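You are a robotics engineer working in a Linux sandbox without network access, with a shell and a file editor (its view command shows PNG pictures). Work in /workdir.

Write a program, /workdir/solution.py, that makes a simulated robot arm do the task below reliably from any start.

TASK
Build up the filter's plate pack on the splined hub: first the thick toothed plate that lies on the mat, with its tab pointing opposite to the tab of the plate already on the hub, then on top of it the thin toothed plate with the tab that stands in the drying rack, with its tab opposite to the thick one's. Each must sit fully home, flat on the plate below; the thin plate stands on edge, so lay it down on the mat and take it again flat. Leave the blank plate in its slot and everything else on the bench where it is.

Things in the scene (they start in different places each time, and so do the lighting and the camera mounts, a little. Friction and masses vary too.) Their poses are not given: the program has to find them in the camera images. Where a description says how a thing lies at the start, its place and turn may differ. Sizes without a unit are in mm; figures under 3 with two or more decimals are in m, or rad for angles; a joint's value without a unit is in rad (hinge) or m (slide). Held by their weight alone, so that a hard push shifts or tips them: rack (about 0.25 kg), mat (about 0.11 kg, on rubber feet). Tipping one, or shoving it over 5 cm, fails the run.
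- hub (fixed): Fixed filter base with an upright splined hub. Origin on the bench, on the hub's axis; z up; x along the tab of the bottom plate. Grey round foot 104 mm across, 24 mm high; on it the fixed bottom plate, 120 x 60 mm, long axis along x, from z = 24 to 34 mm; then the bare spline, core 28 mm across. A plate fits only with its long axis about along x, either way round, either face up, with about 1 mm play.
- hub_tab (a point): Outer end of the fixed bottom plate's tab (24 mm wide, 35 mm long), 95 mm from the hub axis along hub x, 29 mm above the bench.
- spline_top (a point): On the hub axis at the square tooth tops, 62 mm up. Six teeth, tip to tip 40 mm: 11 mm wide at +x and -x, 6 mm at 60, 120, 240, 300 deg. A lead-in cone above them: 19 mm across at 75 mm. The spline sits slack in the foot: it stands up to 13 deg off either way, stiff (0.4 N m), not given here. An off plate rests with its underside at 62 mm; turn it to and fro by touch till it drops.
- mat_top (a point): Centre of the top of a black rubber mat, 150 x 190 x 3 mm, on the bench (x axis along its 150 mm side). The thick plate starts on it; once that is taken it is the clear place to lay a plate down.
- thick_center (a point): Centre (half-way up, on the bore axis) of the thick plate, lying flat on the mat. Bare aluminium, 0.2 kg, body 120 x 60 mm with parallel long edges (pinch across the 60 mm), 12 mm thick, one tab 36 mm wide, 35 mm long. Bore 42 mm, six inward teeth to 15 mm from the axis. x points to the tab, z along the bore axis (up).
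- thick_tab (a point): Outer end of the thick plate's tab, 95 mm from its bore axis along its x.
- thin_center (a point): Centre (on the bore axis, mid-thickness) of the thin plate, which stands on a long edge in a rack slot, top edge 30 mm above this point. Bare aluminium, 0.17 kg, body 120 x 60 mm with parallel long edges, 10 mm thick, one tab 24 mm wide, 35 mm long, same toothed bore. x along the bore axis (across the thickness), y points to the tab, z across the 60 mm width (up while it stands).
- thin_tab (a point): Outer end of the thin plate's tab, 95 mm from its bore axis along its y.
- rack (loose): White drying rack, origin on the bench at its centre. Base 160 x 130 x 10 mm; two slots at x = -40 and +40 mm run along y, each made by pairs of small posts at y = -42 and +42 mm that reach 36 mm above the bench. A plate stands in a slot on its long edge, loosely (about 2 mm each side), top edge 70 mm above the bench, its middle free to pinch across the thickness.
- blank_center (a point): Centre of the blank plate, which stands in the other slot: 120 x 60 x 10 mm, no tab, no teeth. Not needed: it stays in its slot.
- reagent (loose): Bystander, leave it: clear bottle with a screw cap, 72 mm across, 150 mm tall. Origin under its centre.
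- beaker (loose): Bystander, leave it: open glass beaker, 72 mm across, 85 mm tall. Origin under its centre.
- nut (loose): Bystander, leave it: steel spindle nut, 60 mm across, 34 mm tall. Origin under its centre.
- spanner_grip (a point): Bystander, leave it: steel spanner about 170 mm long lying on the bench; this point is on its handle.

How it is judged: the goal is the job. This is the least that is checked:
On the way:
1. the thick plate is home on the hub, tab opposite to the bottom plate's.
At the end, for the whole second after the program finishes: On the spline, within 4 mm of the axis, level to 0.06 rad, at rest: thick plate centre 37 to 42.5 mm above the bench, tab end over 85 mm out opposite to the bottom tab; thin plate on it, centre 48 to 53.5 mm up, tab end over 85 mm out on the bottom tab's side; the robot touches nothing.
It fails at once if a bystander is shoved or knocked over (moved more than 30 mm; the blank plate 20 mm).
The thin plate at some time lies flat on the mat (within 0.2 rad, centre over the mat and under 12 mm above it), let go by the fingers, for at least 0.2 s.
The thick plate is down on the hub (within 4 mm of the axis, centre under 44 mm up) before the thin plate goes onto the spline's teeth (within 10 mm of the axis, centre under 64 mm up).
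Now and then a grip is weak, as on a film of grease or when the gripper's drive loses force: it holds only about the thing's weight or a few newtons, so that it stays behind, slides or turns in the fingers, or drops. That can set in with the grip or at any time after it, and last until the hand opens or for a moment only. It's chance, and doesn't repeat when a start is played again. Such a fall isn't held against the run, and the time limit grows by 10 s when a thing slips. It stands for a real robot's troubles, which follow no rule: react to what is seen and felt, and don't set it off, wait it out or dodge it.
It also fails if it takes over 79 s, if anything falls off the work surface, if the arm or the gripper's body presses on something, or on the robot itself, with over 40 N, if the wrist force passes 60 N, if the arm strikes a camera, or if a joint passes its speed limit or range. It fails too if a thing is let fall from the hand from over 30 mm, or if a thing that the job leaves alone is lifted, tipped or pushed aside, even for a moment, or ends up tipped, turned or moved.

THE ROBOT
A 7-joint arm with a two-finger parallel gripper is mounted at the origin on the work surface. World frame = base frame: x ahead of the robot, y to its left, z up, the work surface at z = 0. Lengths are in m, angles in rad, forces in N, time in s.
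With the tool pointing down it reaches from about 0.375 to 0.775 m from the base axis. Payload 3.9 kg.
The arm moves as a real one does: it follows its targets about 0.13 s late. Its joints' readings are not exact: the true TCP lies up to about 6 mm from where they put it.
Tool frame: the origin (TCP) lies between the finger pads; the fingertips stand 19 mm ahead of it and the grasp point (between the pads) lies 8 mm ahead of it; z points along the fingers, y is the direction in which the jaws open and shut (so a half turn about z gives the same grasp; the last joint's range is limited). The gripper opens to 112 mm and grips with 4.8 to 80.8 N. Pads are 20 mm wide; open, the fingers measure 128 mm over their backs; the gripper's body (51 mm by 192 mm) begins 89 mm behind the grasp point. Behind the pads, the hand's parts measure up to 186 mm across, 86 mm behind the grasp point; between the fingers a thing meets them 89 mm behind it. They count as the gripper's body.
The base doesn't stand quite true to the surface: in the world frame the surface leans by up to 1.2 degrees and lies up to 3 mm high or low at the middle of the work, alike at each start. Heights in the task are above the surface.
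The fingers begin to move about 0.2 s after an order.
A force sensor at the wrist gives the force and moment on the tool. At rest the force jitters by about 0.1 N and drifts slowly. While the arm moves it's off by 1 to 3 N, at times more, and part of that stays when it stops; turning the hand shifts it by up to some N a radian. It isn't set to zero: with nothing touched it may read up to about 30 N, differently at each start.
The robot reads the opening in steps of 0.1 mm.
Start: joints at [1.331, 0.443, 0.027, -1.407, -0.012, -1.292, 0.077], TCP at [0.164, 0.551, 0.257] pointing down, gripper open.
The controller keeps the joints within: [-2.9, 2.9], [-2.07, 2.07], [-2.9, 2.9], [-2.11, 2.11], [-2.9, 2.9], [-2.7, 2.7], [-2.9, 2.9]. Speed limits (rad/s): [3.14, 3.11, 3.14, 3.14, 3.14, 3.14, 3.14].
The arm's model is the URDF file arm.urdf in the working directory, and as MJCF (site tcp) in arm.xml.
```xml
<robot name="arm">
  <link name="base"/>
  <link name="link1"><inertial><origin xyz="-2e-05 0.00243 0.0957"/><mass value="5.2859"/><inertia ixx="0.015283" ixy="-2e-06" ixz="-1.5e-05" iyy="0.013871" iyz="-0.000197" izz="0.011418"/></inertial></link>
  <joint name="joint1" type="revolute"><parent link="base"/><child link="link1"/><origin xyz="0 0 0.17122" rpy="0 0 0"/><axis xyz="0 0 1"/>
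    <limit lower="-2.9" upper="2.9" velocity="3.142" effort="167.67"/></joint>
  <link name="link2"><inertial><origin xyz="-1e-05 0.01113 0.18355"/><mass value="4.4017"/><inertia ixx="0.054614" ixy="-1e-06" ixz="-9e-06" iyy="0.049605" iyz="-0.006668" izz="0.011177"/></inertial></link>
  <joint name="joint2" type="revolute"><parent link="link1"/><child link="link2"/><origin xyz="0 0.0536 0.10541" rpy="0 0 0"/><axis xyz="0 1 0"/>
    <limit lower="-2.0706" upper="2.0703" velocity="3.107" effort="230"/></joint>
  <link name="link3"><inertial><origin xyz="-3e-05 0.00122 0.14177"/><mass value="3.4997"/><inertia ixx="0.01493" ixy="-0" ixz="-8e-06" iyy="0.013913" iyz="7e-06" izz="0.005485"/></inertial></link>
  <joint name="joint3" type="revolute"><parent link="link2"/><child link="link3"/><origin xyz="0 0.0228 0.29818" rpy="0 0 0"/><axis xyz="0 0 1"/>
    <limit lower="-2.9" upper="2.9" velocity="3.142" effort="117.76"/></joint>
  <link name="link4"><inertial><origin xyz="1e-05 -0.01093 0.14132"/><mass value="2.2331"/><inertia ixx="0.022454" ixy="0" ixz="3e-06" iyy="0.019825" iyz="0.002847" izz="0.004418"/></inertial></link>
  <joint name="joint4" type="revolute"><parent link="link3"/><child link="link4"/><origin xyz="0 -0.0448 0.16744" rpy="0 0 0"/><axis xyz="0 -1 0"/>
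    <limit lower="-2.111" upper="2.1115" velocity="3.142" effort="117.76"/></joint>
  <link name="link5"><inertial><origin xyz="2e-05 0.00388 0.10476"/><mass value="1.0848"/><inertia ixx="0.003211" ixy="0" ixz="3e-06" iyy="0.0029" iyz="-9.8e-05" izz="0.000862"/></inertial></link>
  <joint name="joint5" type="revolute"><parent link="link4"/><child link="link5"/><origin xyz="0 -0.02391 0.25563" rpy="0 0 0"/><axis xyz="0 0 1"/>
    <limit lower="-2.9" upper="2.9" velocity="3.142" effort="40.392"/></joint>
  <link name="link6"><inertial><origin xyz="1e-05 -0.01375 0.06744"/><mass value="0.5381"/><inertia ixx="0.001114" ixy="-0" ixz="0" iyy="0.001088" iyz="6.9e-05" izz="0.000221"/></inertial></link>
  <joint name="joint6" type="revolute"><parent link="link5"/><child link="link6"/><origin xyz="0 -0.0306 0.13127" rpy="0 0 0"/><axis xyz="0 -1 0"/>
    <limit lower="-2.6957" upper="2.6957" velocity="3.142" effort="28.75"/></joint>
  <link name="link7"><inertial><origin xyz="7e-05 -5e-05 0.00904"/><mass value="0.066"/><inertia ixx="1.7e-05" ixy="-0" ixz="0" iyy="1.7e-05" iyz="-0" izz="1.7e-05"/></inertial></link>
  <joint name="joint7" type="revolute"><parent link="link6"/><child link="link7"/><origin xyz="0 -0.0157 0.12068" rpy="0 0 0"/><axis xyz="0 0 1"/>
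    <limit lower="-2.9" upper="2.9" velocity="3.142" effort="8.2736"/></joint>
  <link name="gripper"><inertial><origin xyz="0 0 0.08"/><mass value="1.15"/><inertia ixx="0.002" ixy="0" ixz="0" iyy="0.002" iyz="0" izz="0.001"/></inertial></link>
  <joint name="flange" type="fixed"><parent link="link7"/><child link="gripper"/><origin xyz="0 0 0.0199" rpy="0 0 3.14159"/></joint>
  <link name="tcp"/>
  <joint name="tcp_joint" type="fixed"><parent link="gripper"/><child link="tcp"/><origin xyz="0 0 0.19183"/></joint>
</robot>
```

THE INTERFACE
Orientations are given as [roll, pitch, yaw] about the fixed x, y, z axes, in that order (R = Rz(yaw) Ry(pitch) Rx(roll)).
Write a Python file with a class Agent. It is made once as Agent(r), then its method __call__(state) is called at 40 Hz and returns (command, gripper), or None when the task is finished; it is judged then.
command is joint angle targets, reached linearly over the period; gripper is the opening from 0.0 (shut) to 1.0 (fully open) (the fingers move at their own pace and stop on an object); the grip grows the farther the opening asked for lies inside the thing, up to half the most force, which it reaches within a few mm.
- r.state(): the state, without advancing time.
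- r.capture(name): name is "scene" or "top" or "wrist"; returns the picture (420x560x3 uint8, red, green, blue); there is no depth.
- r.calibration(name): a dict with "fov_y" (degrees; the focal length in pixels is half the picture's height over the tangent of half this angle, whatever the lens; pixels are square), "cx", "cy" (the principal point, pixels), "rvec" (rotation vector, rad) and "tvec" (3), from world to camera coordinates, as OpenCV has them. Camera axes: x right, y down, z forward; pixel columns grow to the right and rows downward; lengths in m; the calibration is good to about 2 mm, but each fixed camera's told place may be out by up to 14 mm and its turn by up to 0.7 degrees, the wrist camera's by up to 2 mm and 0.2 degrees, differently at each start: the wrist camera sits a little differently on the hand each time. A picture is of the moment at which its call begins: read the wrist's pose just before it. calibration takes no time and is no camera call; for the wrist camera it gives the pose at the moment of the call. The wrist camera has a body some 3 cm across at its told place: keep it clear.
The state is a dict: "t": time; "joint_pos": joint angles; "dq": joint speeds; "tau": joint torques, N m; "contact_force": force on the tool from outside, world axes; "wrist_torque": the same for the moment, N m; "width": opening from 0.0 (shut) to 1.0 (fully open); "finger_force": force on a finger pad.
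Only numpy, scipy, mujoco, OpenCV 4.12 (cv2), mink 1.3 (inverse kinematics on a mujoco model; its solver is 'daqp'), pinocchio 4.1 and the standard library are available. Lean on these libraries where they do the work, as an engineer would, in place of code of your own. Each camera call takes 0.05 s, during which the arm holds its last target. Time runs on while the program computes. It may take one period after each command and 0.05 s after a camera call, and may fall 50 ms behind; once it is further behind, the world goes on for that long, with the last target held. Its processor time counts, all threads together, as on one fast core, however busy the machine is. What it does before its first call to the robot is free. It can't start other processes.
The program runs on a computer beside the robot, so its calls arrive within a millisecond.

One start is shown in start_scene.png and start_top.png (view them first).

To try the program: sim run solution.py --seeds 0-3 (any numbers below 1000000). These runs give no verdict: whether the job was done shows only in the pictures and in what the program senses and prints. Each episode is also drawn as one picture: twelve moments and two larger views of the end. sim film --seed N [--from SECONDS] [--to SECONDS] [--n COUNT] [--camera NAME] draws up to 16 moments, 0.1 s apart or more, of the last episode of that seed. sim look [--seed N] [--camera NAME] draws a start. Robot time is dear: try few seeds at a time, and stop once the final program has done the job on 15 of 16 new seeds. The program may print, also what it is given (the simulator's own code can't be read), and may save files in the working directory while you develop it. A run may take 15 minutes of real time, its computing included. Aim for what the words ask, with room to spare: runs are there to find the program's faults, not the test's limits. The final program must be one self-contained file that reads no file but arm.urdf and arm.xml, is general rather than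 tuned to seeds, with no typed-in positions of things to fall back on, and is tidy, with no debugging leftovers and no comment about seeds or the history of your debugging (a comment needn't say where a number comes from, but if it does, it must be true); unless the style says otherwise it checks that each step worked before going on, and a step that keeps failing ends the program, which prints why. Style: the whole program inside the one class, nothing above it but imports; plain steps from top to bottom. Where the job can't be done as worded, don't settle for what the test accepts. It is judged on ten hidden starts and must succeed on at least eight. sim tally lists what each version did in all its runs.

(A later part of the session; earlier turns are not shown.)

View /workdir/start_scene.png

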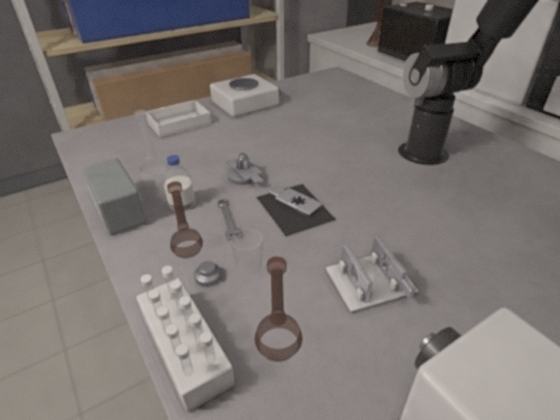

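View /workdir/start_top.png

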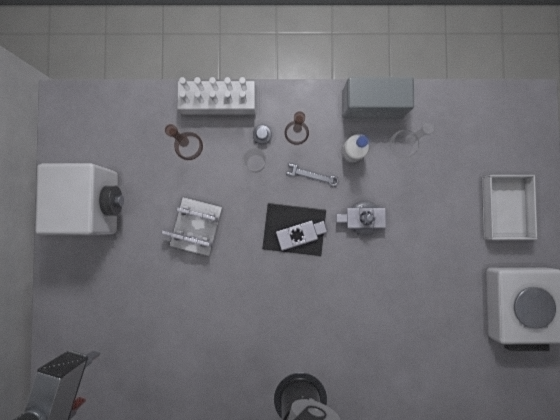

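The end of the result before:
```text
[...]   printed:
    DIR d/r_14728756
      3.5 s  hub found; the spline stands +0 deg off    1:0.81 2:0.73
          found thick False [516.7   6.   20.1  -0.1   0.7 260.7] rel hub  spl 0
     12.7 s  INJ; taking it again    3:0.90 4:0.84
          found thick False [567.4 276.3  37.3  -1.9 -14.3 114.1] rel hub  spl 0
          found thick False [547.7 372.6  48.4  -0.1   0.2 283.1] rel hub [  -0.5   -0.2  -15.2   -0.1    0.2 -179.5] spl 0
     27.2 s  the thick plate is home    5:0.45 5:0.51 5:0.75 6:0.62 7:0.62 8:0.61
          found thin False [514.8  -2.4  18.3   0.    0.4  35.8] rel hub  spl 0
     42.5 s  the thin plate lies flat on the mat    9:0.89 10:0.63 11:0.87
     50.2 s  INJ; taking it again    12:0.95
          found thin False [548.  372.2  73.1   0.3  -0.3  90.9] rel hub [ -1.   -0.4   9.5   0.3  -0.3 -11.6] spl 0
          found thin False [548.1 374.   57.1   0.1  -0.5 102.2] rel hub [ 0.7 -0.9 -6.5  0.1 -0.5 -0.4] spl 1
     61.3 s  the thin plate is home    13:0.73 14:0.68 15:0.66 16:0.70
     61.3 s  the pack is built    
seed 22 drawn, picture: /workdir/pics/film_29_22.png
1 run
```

```bash
cd /workdir; sed -n 1,560p solution.py; awk 'length>112' solution.py
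```

```text
import cv2
import mink
import mujoco
import numpy as np
from scipy.optimize import least_squares
from scipy.spatial.transform import Rotation


class Agent:
    """Builds the plate pack on the hub. job() is the plan; its steps yield one command a period.

    InterruptedError marks a step that went wrong and is tried again; RuntimeError ends the job.

    A pose is [x, y, z, roll, pitch, yaw]. The hand's frame has its origin at the TCP, z up along
    the hand and x toward the wrist camera, so roll = pitch = 0 points straight down. A flat
    plate's frame lies mid-way on its upper face, a standing plate's mid-way on its top edge and
    the hub's on its axis at the tooth tops; each has x toward the tab.
    """

    DT = 0.025
    TRIES = 4
    OPENING = 0.112             # the gripper, fully open
    CLEAR = 0.084               # opening that clears a flat plate
    TIP = 0.019                 # fingertips ahead of the TCP
    TEETH = 0.062               # tooth tops above the bench
    CARRY = 0.086               # a carried plate's lowest edge above the bench
    LAY_TILT = np.radians(25)   # lean at which the thin plate is set on its edge
    EDGE_BITE = 0.023           # fingertips below the top edge of a standing plate
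    # How freely a fit may change a pose's height, roll and pitch.
    HELD, LEVEL, LOOSE = (1e-5, 1e-3, 1e-3), (1.0, 0.005, 0.005), (1.0, 1.0, 1.0)

    def __init__(self, r):
        self.r = r
        model = mujoco.MjModel.from_xml_path("arm.xml")
        self.arm = mink.Configuration(model)
        self.sensed_arm = mink.Configuration(model)
        self.tcp_task = mink.FrameTask("tcp", "site", position_cost=1.0, orientation_cost=0.08)
        self.elbow_task = mink.PostureTask(model, cost=[0, 0, 0.02, 0, 0, 0, 0])
        self.elbow_task.set_target(np.zeros(7))
        self.limits = [mink.ConfigurationLimit(model, min_distance_from_limits=0.015),
                       mink.VelocityLimit(model, {f"joint{k}": 2.6 for k in range(1, 8)})]
        self.make_models()
        self.camera_shift = np.zeros(3)
        self.opening = self.OPENING
        self.held_width = None
        self.steps = self.job()

    def __call__(self, state):
        self.state = state
        try:
            return next(self.steps, None)
        except RuntimeError as why:
            self.say(f"giving up: {why}")
            return None

    def say(self, text):
        print(f"{self.state['t']:5.1f} s  {text}")

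    # ------------------------------------------------------------------ the job

    def job(self):
        self.arm.update(self.state["joint_pos"])
        self.target = self.hand()
        rough = self.survey()
        yield from self.measure_hub()
        thick, _ = yield from self.find(self.thick, rough)
        self.mat[:3] += thick[:3] - rough[:3]
        yield from self.fit_on_hub(self.thick, thick)
        thin = yield from self.find_in_rack()
        thin = yield from self.bring_to_mat(thin)
        yield from self.fit_on_hub(self.thin, thin)
        self.say("the pack is built")

    def survey(self):
        """Rough places of mat, rack and hub from the top camera. Returns the thick plate's."""
        view = self.picture("top")
        turns = np.radians(np.arange(0, 360, 5))
        found = []
        for name, edges, height, yaws in (("mat", self.mat_edges, 0.003, turns[:36]),
                                          ("rack", self.rack_edges, 0.010, turns[:36]),
                                          ("hub", self.hub_edges, self.TEETH, turns)):
            pose, score = self.search(view, edges, [0.53, 0, height], [0.24, 0.54], 0.003, yaws,
                                      [(thing, 0.12) for thing in found])
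            if score < 0.2:
                raise RuntimeError(f"the top camera does not show the {name}")
            found.append(pose)
        self.mat, self.rack, self.hub = found
        return self.search(view, self.thick["edges"], self.mat[:3] + [0, 0, 0.012], 0.08, 0.003, turns)[0]

    def measure_hub(self):
        """Two looks a quarter turn apart give the hub's pose and the camera's shift on the hand."""
        last = self.along(self.hub, self.hub[5])
        first = last - np.sign(self.twist(self.hub, last)) * np.pi / 2
        poses, turns = [], []
        for yaw in (first, last):
            yield from self.move([*self.hub[:2], 0.125, 0, 0, yaw])
            view = yield from self.look()
            pose, _ = self.search(view, self.hub_edges, self.hub, 0.045, 0.002, self.fan(self.hub[5], 10, 2))
            pose, match = self.refine(view, self.hub_edges, pose)
            if match < 0.4:
                raise RuntimeError("the wrist camera does not show the hub")
            poses.append(pose)
            turns.append(self.frame(self.hand())[:2, :2])
        self.measure_spline(view, pose)
        self.camera_shift[:2] = np.linalg.solve(turns[0] - turns[1], poses[1][:2] - poses[0][:2])
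        self.hub = np.mean(poses, axis=0) * [1, 1, 1, 0, 0, 1]
        self.hub[:2] = pose[:2] + turns[1] @ self.camera_shift[:2]
        self.bench = self.hub[2] - self.TEETH
        self.say(f"hub found; the spline stands {np.degrees(self.spline_turn):+.0f} deg off")

    def measure_spline(self, view, hub):
        pose, _ = self.search(view, self.spline_edges, hub, 0.0015, 0.0005, self.fan(hub[5], 14, 1))
        self.spline_turn = pose[5] - hub[5]

    def fit_on_hub(self, plate, pose):
        """Take a flat plate and put it on the hub, until the camera shows it home."""
        for _ in range(self.TRIES):
            try:
                in_hand = yield from self.pick_flat(plate, pose)
                pose = yield from self.insert(plate, in_hand)
            except InterruptedError as trouble:
                pose = yield from self.recover(trouble)
            yield from self.let_go()
            pose, _ = yield from self.find(plate, pose)
            if self.is_home(plate, pose):
                self.say(f"the {plate['name']} plate is home")
                return
        raise RuntimeError(f"the {plate['name']} plate would not go home")

    def bring_to_mat(self, pose):
        """Work on the thin plate until the camera shows it flat on the mat. Returns its pose there."""
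        standing = True
        for _ in range(self.TRIES):
            try:
                if standing:
                    pose = yield from self.lay_down(pose)
                else:
                    yield from self.pick_flat(self.thin, pose)
                    pose = yield from self.put_on_mat()
                    yield from self.let_go()
            except InterruptedError as trouble:
                pose = yield from self.recover(trouble)
                yield from self.let_go()
            pose, standing = yield from self.find(self.thin, pose, may_stand=True)
            if not standing and self.is_on_mat(pose):
                self.say("the thin plate lies flat on the mat")
                return pose
        raise RuntimeError("the thin plate would not lie down on the mat")

    def is_on_mat(self, pose):
        return np.all(np.abs(self.relative(self.mat, pose)[:5]) < [0.068, 0.088, 0.018, 0.09, 0.09])

    def is_home(self, plate, pose):
        off = self.relative(self.hub, pose)
        rise = off[2] + self.TEETH - plate["thickness"] - plate["seat"]
        return (np.hypot(*off[:2]) < 0.004 and abs(rise) < 0.004 and np.hypot(*off[3:5]) < 0.08
                and abs(self.wrap(off[5] - plate["turn"])) < 0.3)

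    # ------------------------------------------------------------------ finding plates

    def find(self, plate, place, may_stand=False):
        """Look for a plate near `place`, from higher up if need be. Returns (pose, stands on edge)."""
        for height, reach in ((0.125, 0.06), (0.24, 0.16), (0.125, 0.06), (0.125, 0.06)):
            view = yield from self.look_down(place, height, self.along(place, place[5]))
            match, pose, standing = 0.0, place, False
            for fit, share, stands in self.guesses(view, plate, place, reach, may_stand):
                share -= 0.3 * np.hypot(*fit[3:5])      # a leaning fit has to be clearly better
                if share > match and self.is_possible(plate, fit):
                    match, pose, standing = share, fit, stands
                if match > 0.6:
                    break
            if match > 0.5 and height < 0.2:
                if self.is_home(plate, pose):
                    self.measure_spline(view, self.hub)
                return pose, standing
            if match > 0.4:
                place = pose
        raise RuntimeError(f"the {plate['name']} plate is lost")

    def guesses(self, view, plate, place, reach, may_stand):
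        """Fits (pose, share matched, stands on edge) for each way a plate can lie, the likeliest first."""
        edges, turns = plate["edges"], self.fan(place[5], 180, 4)
        floor = self.bench + 0.003
        if np.hypot(*(place[:2] - self.hub[:2])) < reach + 0.02:
            for underside in np.linspace(plate["seat"], self.TEETH, 3):
                centre = [*self.hub[:2], self.bench + underside + plate["thickness"]]
                pose, _ = self.search(view, edges, centre, 0.008, 0.002,
                                      self.fan(self.hub[5] + plate["turn"], 30, 2))
                yield *self.refine(view, edges, pose), False
        pose, _ = self.search(view, edges, [*place[:2], floor + plate["thickness"]], reach, 0.0025, turns,
                              [(self.hub, 0.05)])
        yield *self.refine(view, edges, pose), False
        if may_stand:
            if np.hypot(*(place[:2] - self.rack[:2])) < reach + 0.06:
                score, pose = self.in_slot(view, self.slot)
                if score > 0.15:
                    yield *self.refine(view, self.standing_edges, pose, self.HELD), True
            pose, _ = self.search(view, self.standing_edges, [*place[:2], floor + 0.06], reach, 0.0015,
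                                  self.fan(place[5], 180, 3), [(self.rack, 0.07), (self.hub, 0.05)])
            yield *self.refine(view, self.standing_edges, pose, self.HELD), True
        for height in (0.03, 0.055):
            for roll, pitch in ((0, 0), (0.35, 0), (-0.35, 0), (0, 0.35), (0, -0.35)):
                plane = self.frame([*place[:2], floor + height, roll, pitch, place[5]])
                pose, _ = self.search(dict(view, matrix=view["matrix"] @ plane), edges, [0, 0, 0], reach,
                                      0.003, self.fan(0, 180, 6))
                pose = self.pose(plane @ self.frame(pose))
                yield *self.refine(view, edges, pose, self.LOOSE, (12, 9, 6, 4, 2)), False

    def is_possible(self, plate, pose):
        """False for a fit below the bench, far above it, or to a plate lower down in the pack."""
        on_hub = np.hypot(*(pose[:2] - self.hub[:2])) < 0.03
        lowest = plate["seat"] + plate["thickness"] - 0.005 if on_hub else -0.005
        return lowest < pose[2] - self.bench < 0.11 and np.hypot(*pose[3:5]) < 0.9

    def find_in_rack(self):
        """Look across the slots and return the pose of the plate that shows a tab."""
        twist = self.wrap(2 * self.twist(self.rack, self.rack[5])) / 2
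        view = yield from self.look_down(self.rack, 0.17, self.bearing(self.rack) + twist, back=0.045)
        rack, _ = self.search(view, self.rack_edges, [*self.rack[:2], self.bench + 0.010], 0.045, 0.002,
                              self.fan(self.rack[5], 8, 2))
        rack, match = self.refine(view, self.rack_edges[self.rack_edges[:, 2] == 0], rack)
        if match < 0.4:
            raise RuntimeError("the wrist camera does not show the rack")
        self.rack = rack * [1, 1, 1, 0, 0, 1]
        options = [(*self.in_slot(view, slot), slot) for slot in (-0.04, 0.04)]
        score, pose, self.slot = max(options, key=lambda option: option[0])
        if score < 0.12:
            raise RuntimeError("no plate in the rack shows a tab")
        return pose

    def in_slot(self, view, slot):
        """How well the plate in a slot shows a tab, and its pose."""
        top, tab = (self.standing_edges[part] for part in (self.standing_edges[:, 2] == 0,
                                                           self.standing_edges[:, 2] < 0))
        centre = self.frame(self.rack) @ [slot, 0, 0.06, 1]
        body, _ = self.search(view, top, centre, 0.025, 0.001, self.fan(self.rack[5] + np.pi / 2, 3, 1))
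        pose, score = self.search(view, tab, body, 0.002, 0.001, [body[5], body[5] - np.pi])
        return score, np.r_[body[:5], pose[5]]

    # ------------------------------------------------------------------ handling plates

    def pick_flat(self, plate, pose):
        """Pinch a lying plate at its centre of mass and lift it a little. Returns its pose in the hand."""
        level = np.hypot(*pose[3:5]) < 0.09
        pose = pose * [1, 1, 1, not level, not level, 1]
        yaw = self.along(pose, pose[5], self.hub[5] + plate["turn"])

        def tips_at(rise):
            grasp = [plate["balance"], 0, self.TIP - plate["thickness"] + rise, 0, 0, yaw - pose[5]]
            hand = self.pose(self.frame(pose) @ self.frame(grasp))
            return np.r_[hand[:5], yaw + self.wrap(hand[5] - yaw)]

        self.opening = self.CLEAR
        yield from self.move(tips_at(0.06))
        if self.is_on_mat(pose):
            yield from self.move(tips_at(0.006), guard=15)
            yield from self.touch(tips_at(-0.006), 0.01)
        else:
            on_bench = level and pose[2] - plate["thickness"] < self.bench + 0.015
            yield from self.move(tips_at(0.03), guard=15)
            yield from self.touch(tips_at(-0.006 if on_bench else 0.002), 0.016)
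        yield from self.grip(0.060)
        expected = self.relative(self.hand(), pose)
        yield from self.lift(0.02)
        return (yield from self.check_in_hand(plate, expected))

    def lift(self, rise):
        """Lift the held plate slowly; if it catches or the grip goes weak, put it back."""
        start, zero = self.target[2], self.state["contact_force"]
        while self.target[2] < start + rise:
            speed = 0.05 if self.target[2] < start + 0.03 else 0.1
            yield self.command(self.target + [0, 0, speed * self.DT, 0, 0, 0])
            caught = np.linalg.norm(self.state["contact_force"] - zero) > 20
            if caught or self.state["finger_force"] < 15:
                yield from self.press_down(start)
                raise InterruptedError("the plate caught on something" if caught else "the grip went weak")

    def check_in_hand(self, plate, expected):
        """The held plate's pose in the hand, unless it has slipped too far to go on with."""
        view = yield from self.look()
        hand = self.hand()
        pose, match = self.refine(view, plate["edges"], self.pose(self.frame(hand) @ self.frame(expected)))
        in_hand = self.relative(hand, pose)
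        if match < 0.45 or np.hypot(*in_hand[3:5]) > 0.1 or in_hand[2] < 0.003 - self.TIP:
            raise InterruptedError(f"the {plate['name']} plate has moved in the fingers")
        return in_hand

    def insert(self, plate, in_hand):
        """Carry the held plate to the hub and feel it down to its seat. Returns where it should be."""
        def underside():
            return self.hand()[2] + in_hand[2] - plate["thickness"] - self.bench

        def over_hub(height):
            bore = self.frame([0, 0, 0, 0, 0, yaw]) @ [*in_hand[:3], 1]
            return [*(self.hub[:2] - bore[:2]), self.bench + height + plate["thickness"] - bore[2], 0, 0, yaw]

        def feel(speed, to_yaw):
            """One period: sink unless pushed up, give way to side forces, turn about the bore."""
            force = self.state["contact_force"] - zero
            turn = np.clip(to_yaw - self.target[5], -0.35 * self.DT, 0.35 * self.DT)
            bore = self.frame(self.target)[:2, :2] @ in_hand[:2]
            give = 0.0004 * self.DT * (force[:2] - np.clip(force[:2], -3, 3)) + turn * bore[::-1] * [1, -1]
            sink = speed * self.DT * np.clip(1 - force[2] / 10, -1, 1)
            return self.command(self.target + [*give, -sink, 0, 0, turn])

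        def push():
            return self.state["contact_force"][2] - zero[2]

        square = self.bearing(self.hub) + self.twist(self.hub, self.hub[5] + plate["turn"] - in_hand[5])
        yaw = square + self.spline_turn
        yield from self.move([*self.target[:2], max(over_hub(self.CARRY)[2], self.target[2]), *self.target[3:]])
        yield from self.move(over_hub(self.CARRY))
        in_hand = yield from self.check_in_hand(plate, in_hand)
        yield from self.move(over_hub(self.TEETH + 0.008), guard=15)
        yield from self.settle()
        zero = self.state["contact_force"]

        # Past the tooth tops: while the plate rests on them, turn it to and fro.
        sweeps = [yaw + 0.09, yaw - 0.09, square + 0.26, square - 0.26, square + 0.26]
        deadline = self.state["t"] + 10
        while underside() > self.TEETH - 0.006 and sweeps and self.state["t"] < deadline:
            if push() > 4:
                self.target[2] = self.hand()[2] + 0.0003 * max(0, push() - 12)
                yield feel(0, sweeps[0])
            else:
                yield feel(0.01, self.target[5])
            if abs(self.target[5] - sweeps[0]) < 1e-6:
                sweeps.pop(0)

        if underside() <= self.TEETH - 0.006:
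            # Square the tab, taking the slack spline along; going past and back leaves no strain.
            off = self.target[5] - square
            for to_yaw in (square - np.sign(off) * min(abs(off), 0.06), square):
                while abs(self.target[5] - to_yaw) > 1e-6:
                    yield feel(0.01 if underside() > plate["seat"] + 0.009 else 0, to_yaw)
            deadline = self.state["t"] + 4
            while underside() > plate["seat"] - 0.004 and self.state["t"] < deadline:
                if underside() < plate["seat"] + 0.004 and push() > 8:
                    break
                yield feel(0.018 if underside() > plate["seat"] + 0.007 else 0.008, square)
        return np.r_[self.hub[:5], self.target[5] + in_hand[5]]

    def lay_down(self, pose):
        """Take the standing thin plate, lean it on the mat and let it sink along the lower finger."""
        self.opening = 0.04
        yield from self.move([*pose[:2], pose[2] + 0.055, 0, 0, self.along(pose, pose[5])])
        view = yield from self.look()
        pose, match = self.refine(view, self.standing_edges, pose, self.HELD, (4, 3, 2))
        if match < 0.35:
            raise InterruptedError("the standing plate is not where it was seen")
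        yaw = self.along(pose, pose[5])
        tab_turn = pose[5] - yaw
        grasp = (self.frame(pose) @ [self.thin["balance"], 0, 0, 1])[:2]
        # The hand sways as the arm reverses, so it does that before the plate is gripped in its slot.
        yield from self.move([*grasp, pose[2] + self.TIP - self.EDGE_BITE - 0.002, 0, 0, yaw], guard=8)
        yield from self.settle()
        yield from self.back_off()
        yield from self.grip(0.010)
        hang = 0.060 - self.EDGE_BITE + self.TIP
        yield from self.lift(self.rack[2] - 0.01 + self.CARRY + hang - self.target[2])

        lean, yaw, roll = self.choose_lean()
        away, tab = (np.array([np.cos(a), np.sin(a)]) for a in (lean, yaw + tab_turn))
        landing = self.landing() - 0.01 * tab
        spot = landing + (hang * np.sin(self.LAY_TILT) - 0.035) * away + self.thin["balance"] * tab
        yield from self.move([*spot, self.target[2], 0, 0, yaw])
        height = self.mat[2] + hang * np.cos(self.LAY_TILT) + 0.005 * np.sin(self.LAY_TILT)
        yield from self.move([*spot, height + 0.022, roll, 0, yaw], guard=12)
        yield from self.touch([*spot, height - 0.007, roll, 0, yaw], 0.016)
        self.held_width = None
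        zero = self.state["contact_force"][2]
        for self.opening in np.r_[np.linspace(0.008, self.OPENING, 48), [self.OPENING] * 12]:
            rubbing = self.state["contact_force"][2] - zero > 5
            yield self.command(self.target + [0, 0, 0.001 * rubbing, 0, 0, 0])
        yield from self.move(self.target + [*(0.012 * away), 0.003, 0, 0, 0])
        yield from self.move(self.target + [0, 0, 0.03, 0, 0, 0])
        return np.array([*landing, self.mat[2] + 0.01, 0, 0, yaw + tab_turn])

    def landing(self):
        """The middle of the mat, or as near to it as the hand reaches pointing straight down."""
        return self.mat[:2] * max(1, 0.445 / np.hypot(*self.mat[:2]))

    def choose_lean(self):
        """Lean as nearly toward the robot as its elbow allows: the bystanders are on the far side."""
        radius, swing, least = np.hypot(*self.landing()), 0.13, 0.46
        angle = np.arccos(np.clip((least**2 - radius**2 - swing**2) / (2 * radius * swing), -1, 1))
        options = []
        for lean in self.bearing(self.mat) + np.array([angle, -angle]):
            body = self.landing() + 0.11 * np.array([np.cos(lean), np.sin(lean)])
            room = min(np.hypot(*(body - thing[:2])) for thing in (self.hub, self.rack))
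            for side in (-1, 1):
                yaw = self.bearing(self.mat) + self.twist(self.mat, lean + side * np.pi / 2)
                cost = abs(yaw - self.target[5]) + 1.5 * abs(yaw - self.bearing(self.mat)) - 40 * min(room, 0.2)
                options.append((cost, lean, yaw, side * self.LAY_TILT))
        return min(options)[1:]

    def put_on_mat(self):
        """Set the held plate down on the mat. Returns about where it lies."""
        if np.hypot(*(self.target[:2] - self.mat[:2])) > 0.055 or np.hypot(*self.target[3:5]) > 0.05:
            height = max(self.bench + self.CARRY + self.TIP, self.target[2])
            yield from self.move([*self.target[:2], height, *self.target[3:]])
            yield from self.move([*self.landing(), height, 0, 0, self.along(self.mat, self.target[5])])
        yield from self.press_down(self.mat[2] + self.TIP + 0.004)
        return self.target

    def recover(self, trouble):
        """After a slip, set down what is still held. Returns where to look for the plate."""
        self.say(f"{trouble}; taking it again")
        if self.held_width:
            try:
                return (yield from self.put_on_mat())
            except InterruptedError as trouble:
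                self.say(trouble)
        return self.hand()

    def grip(self, width):
        """Close the fingers and check that they stop at the plate's width."""
        self.opening = 0.0
        yield from self.wait(0.35)
        for _ in range(20):
            before = self.gap()
            yield from self.wait(0.075)
            if abs(self.gap() - before) < 0.0003:
                break
        if abs(self.gap() - width) > 0.003:
            raise InterruptedError("the fingers did not close on the plate")
        self.held_width = width

    def let_go(self):
        self.held_width = None
        self.opening = self.CLEAR if self.gap() > 0.03 else 0.04
        yield from self.wait(0.5)
        yield from self.move([*self.target[:2], max(self.bench + 0.125, self.target[2]), *self.target[3:]])

    def gap(self):
        return self.state["width"] * self.OPENING

    # ------------------------------------------------------------------ moving

    def command(self, pose):
        """One period's command that puts the hand at `pose`; a plate lost from the hand interrupts."""
        if self.held_width and self.gap() < self.held_width - 0.004:
            self.held_width = None
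            raise InterruptedError("the plate has slipped out of the fingers")
        self.target = np.array(pose, float)
        tool = self.frame(self.target) @ np.diag([1.0, -1, -1, 1])
        self.tcp_task.set_target(mink.SE3.from_matrix(tool))
        for _ in range(2):
            speeds = mink.solve_ik(self.arm, [self.tcp_task, self.elbow_task], self.DT / 2, "daqp", 1e-7,
                                   limits=self.limits)
            self.arm.integrate_inplace(speeds, self.DT / 2)
        return self.arm.q, self.opening / self.OPENING

    def wait(self, seconds):
        for _ in range(round(seconds / self.DT)):
            yield self.command(self.target)

    def settle(self):
        yield from self.wait(0.2)
        for _ in range(12):
            if np.abs(self.state["dq"]).max() > 0.015:
                yield self.command(self.target)

    def move(self, goal, guard=np.inf):
        """Move smoothly about the base, bowing in from the bystanders; a force over `guard` interrupts."""
        a, b = (np.array([np.hypot(*p[:2]), self.bearing(p), *p[2:]]) for p in (self.target, goal))
        length = np.linalg.norm((b - a)[:3] * [1, a[0], 1]) * (1.5 if self.held_width else 1)
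        turn = max(abs(b[5] - a[5] - b[1] + a[1]), 2.5 * np.abs(b - a)[3:5].max())
        seconds = max(0.15, length / 0.4, np.sqrt(length / 0.25), turn / 1.4, np.sqrt(turn / 2.5))
        bow = max(0, (a[0] + b[0]) / 2 - 0.5) * np.clip(4 * abs(b[1] - a[1]) - 0.4, 0, 1)
        zero = self.state["contact_force"]
        count = int(np.ceil(seconds / self.DT))
        for share in (1 - np.cos(np.pi * np.arange(1, count + 1) / count)) / 2:
            now = a + (b - a) * share
            radius = now[0] - bow * 4 * share * (1 - share)
            yield self.command([radius * np.cos(now[1]), radius * np.sin(now[1]), *now[2:]])
            if np.linalg.norm(self.state["contact_force"] - zero) > guard:
                yield self.command([*self.hand()[:3], *self.target[3:]])
                raise InterruptedError("the hand met something on its way")

    def touch(self, goal, speed):
        """Creep down to `goal`; if something is felt on the way, back off until just clear of it."""
        yield from self.settle()
        zero = self.state["contact_force"][2]
        for pose in np.linspace(self.target, goal, round((self.target[2] - goal[2]) / speed / self.DT)):
            yield self.command(pose)
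            if self.state["contact_force"][2] - zero > 2.5:
                yield from self.back_off()
                return

    def back_off(self):
        """Rise a mm or two. The joints stick as the arm reverses, so lead them until they move."""
        start = self.hand()[2]
        for lead in np.arange(0.001, 0.015, 0.0008):
            yield self.command([*self.target[:2], start + lead, *self.target[3:]])
            if self.hand()[2] > start + 0.0004:
                break
        for _ in range(6):
            yield self.command([*self.target[:2], self.hand()[2], *self.target[3:]])

    def press_down(self, height):
        """Lower the held plate with a gentle push, which lays it flat if it hangs askew."""
        yield from self.settle()
        zero = self.state["contact_force"][2]
        for _ in range(round(((self.target[2] - height) / 0.025 + 1.5) / self.DT)):
            if self.target[2] > height:
                ease = np.clip(1 - (self.state["contact_force"][2] - zero) / 15, -1, 1)
                yield self.command(self.target - [0, 0, 0.025 * self.DT * ease, 0, 0, 0])
        self.held_width = None

    def hand(self):
        """The hand's pose by the joint readings."""
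        self.sensed_arm.update(self.state["joint_pos"])
        tool = self.sensed_arm.get_transform_frame_to_world("tcp", "site").as_matrix()
        return self.pose(tool @ np.diag([1.0, -1, -1, 1]))

    def twist(self, place, yaw):
        """How far the last joint stands from its middle with the hand at `place` and `yaw`."""
        return self.wrap(yaw - self.bearing(place))

    def along(self, place, axis, hub_axis=None):
        """Of the two hand yaws along `axis`, the nearer one that the last joint reaches at `place`.

        With `hub_axis`, the joint must also reach the yaw that turns `axis` to it over the hub.
        """
        def cost(flip):
            twist = self.twist(place, axis + flip)
            later = 0 if hub_axis is None else self.twist(self.hub, hub_axis + flip)
            beyond = max(0, abs(twist) - 2.7, abs(later) - 2.55)
            return abs(twist - self.twist(self.target, self.target[5])) + 100 * beyond

        return self.bearing(place) + self.twist(place, axis + min(0, np.pi, key=cost))

    # ------------------------------------------------------------------ seeing

    def look_down(self, place, height, yaw, back=0.015):
        """A wrist picture of `place`, with the TCP `back` behind it to clear the view of the fingers."""
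        self.opening = self.OPENING
        spot = place[:2] - back * np.array([np.cos(yaw), np.sin(yaw)])
        yield from self.move([*spot, self.bench + height, 0, 0, yaw])
        return (yield from self.look())

    def look(self):
        yield from self.settle()
        return self.picture("wrist")

    def picture(self, name):
        """A grey picture with its 3x4 projection matrix and a mask of what the hand leaves free."""
        lens = self.r.calibration(name)
        image = cv2.cvtColor(self.r.capture(name), cv2.COLOR_RGB2GRAY).astype(np.float32)
        focal = image.shape[0] / 2 / np.tan(np.radians(lens["fov_y"]) / 2)
        inner = np.array([[focal, 0, lens["cx"]], [0, focal, lens["cy"]], [0, 0, 1]])
        outer = np.c_[Rotation.from_rotvec(lens["rvec"]).as_matrix(), lens["tvec"]]
        free = np.zeros(image.shape, np.uint8)
        free[4:-4, 4:-4] = 1
        view = {"image": image, "matrix": inner @ outer, "free": free}
        if name == "wrist":
            hand = self.frame(self.hand())
            view["matrix"][:, 3] -= view["matrix"][:, :3] @ hand[:3, :3] @ self.camera_shift
            half = self.gap() / 2
```

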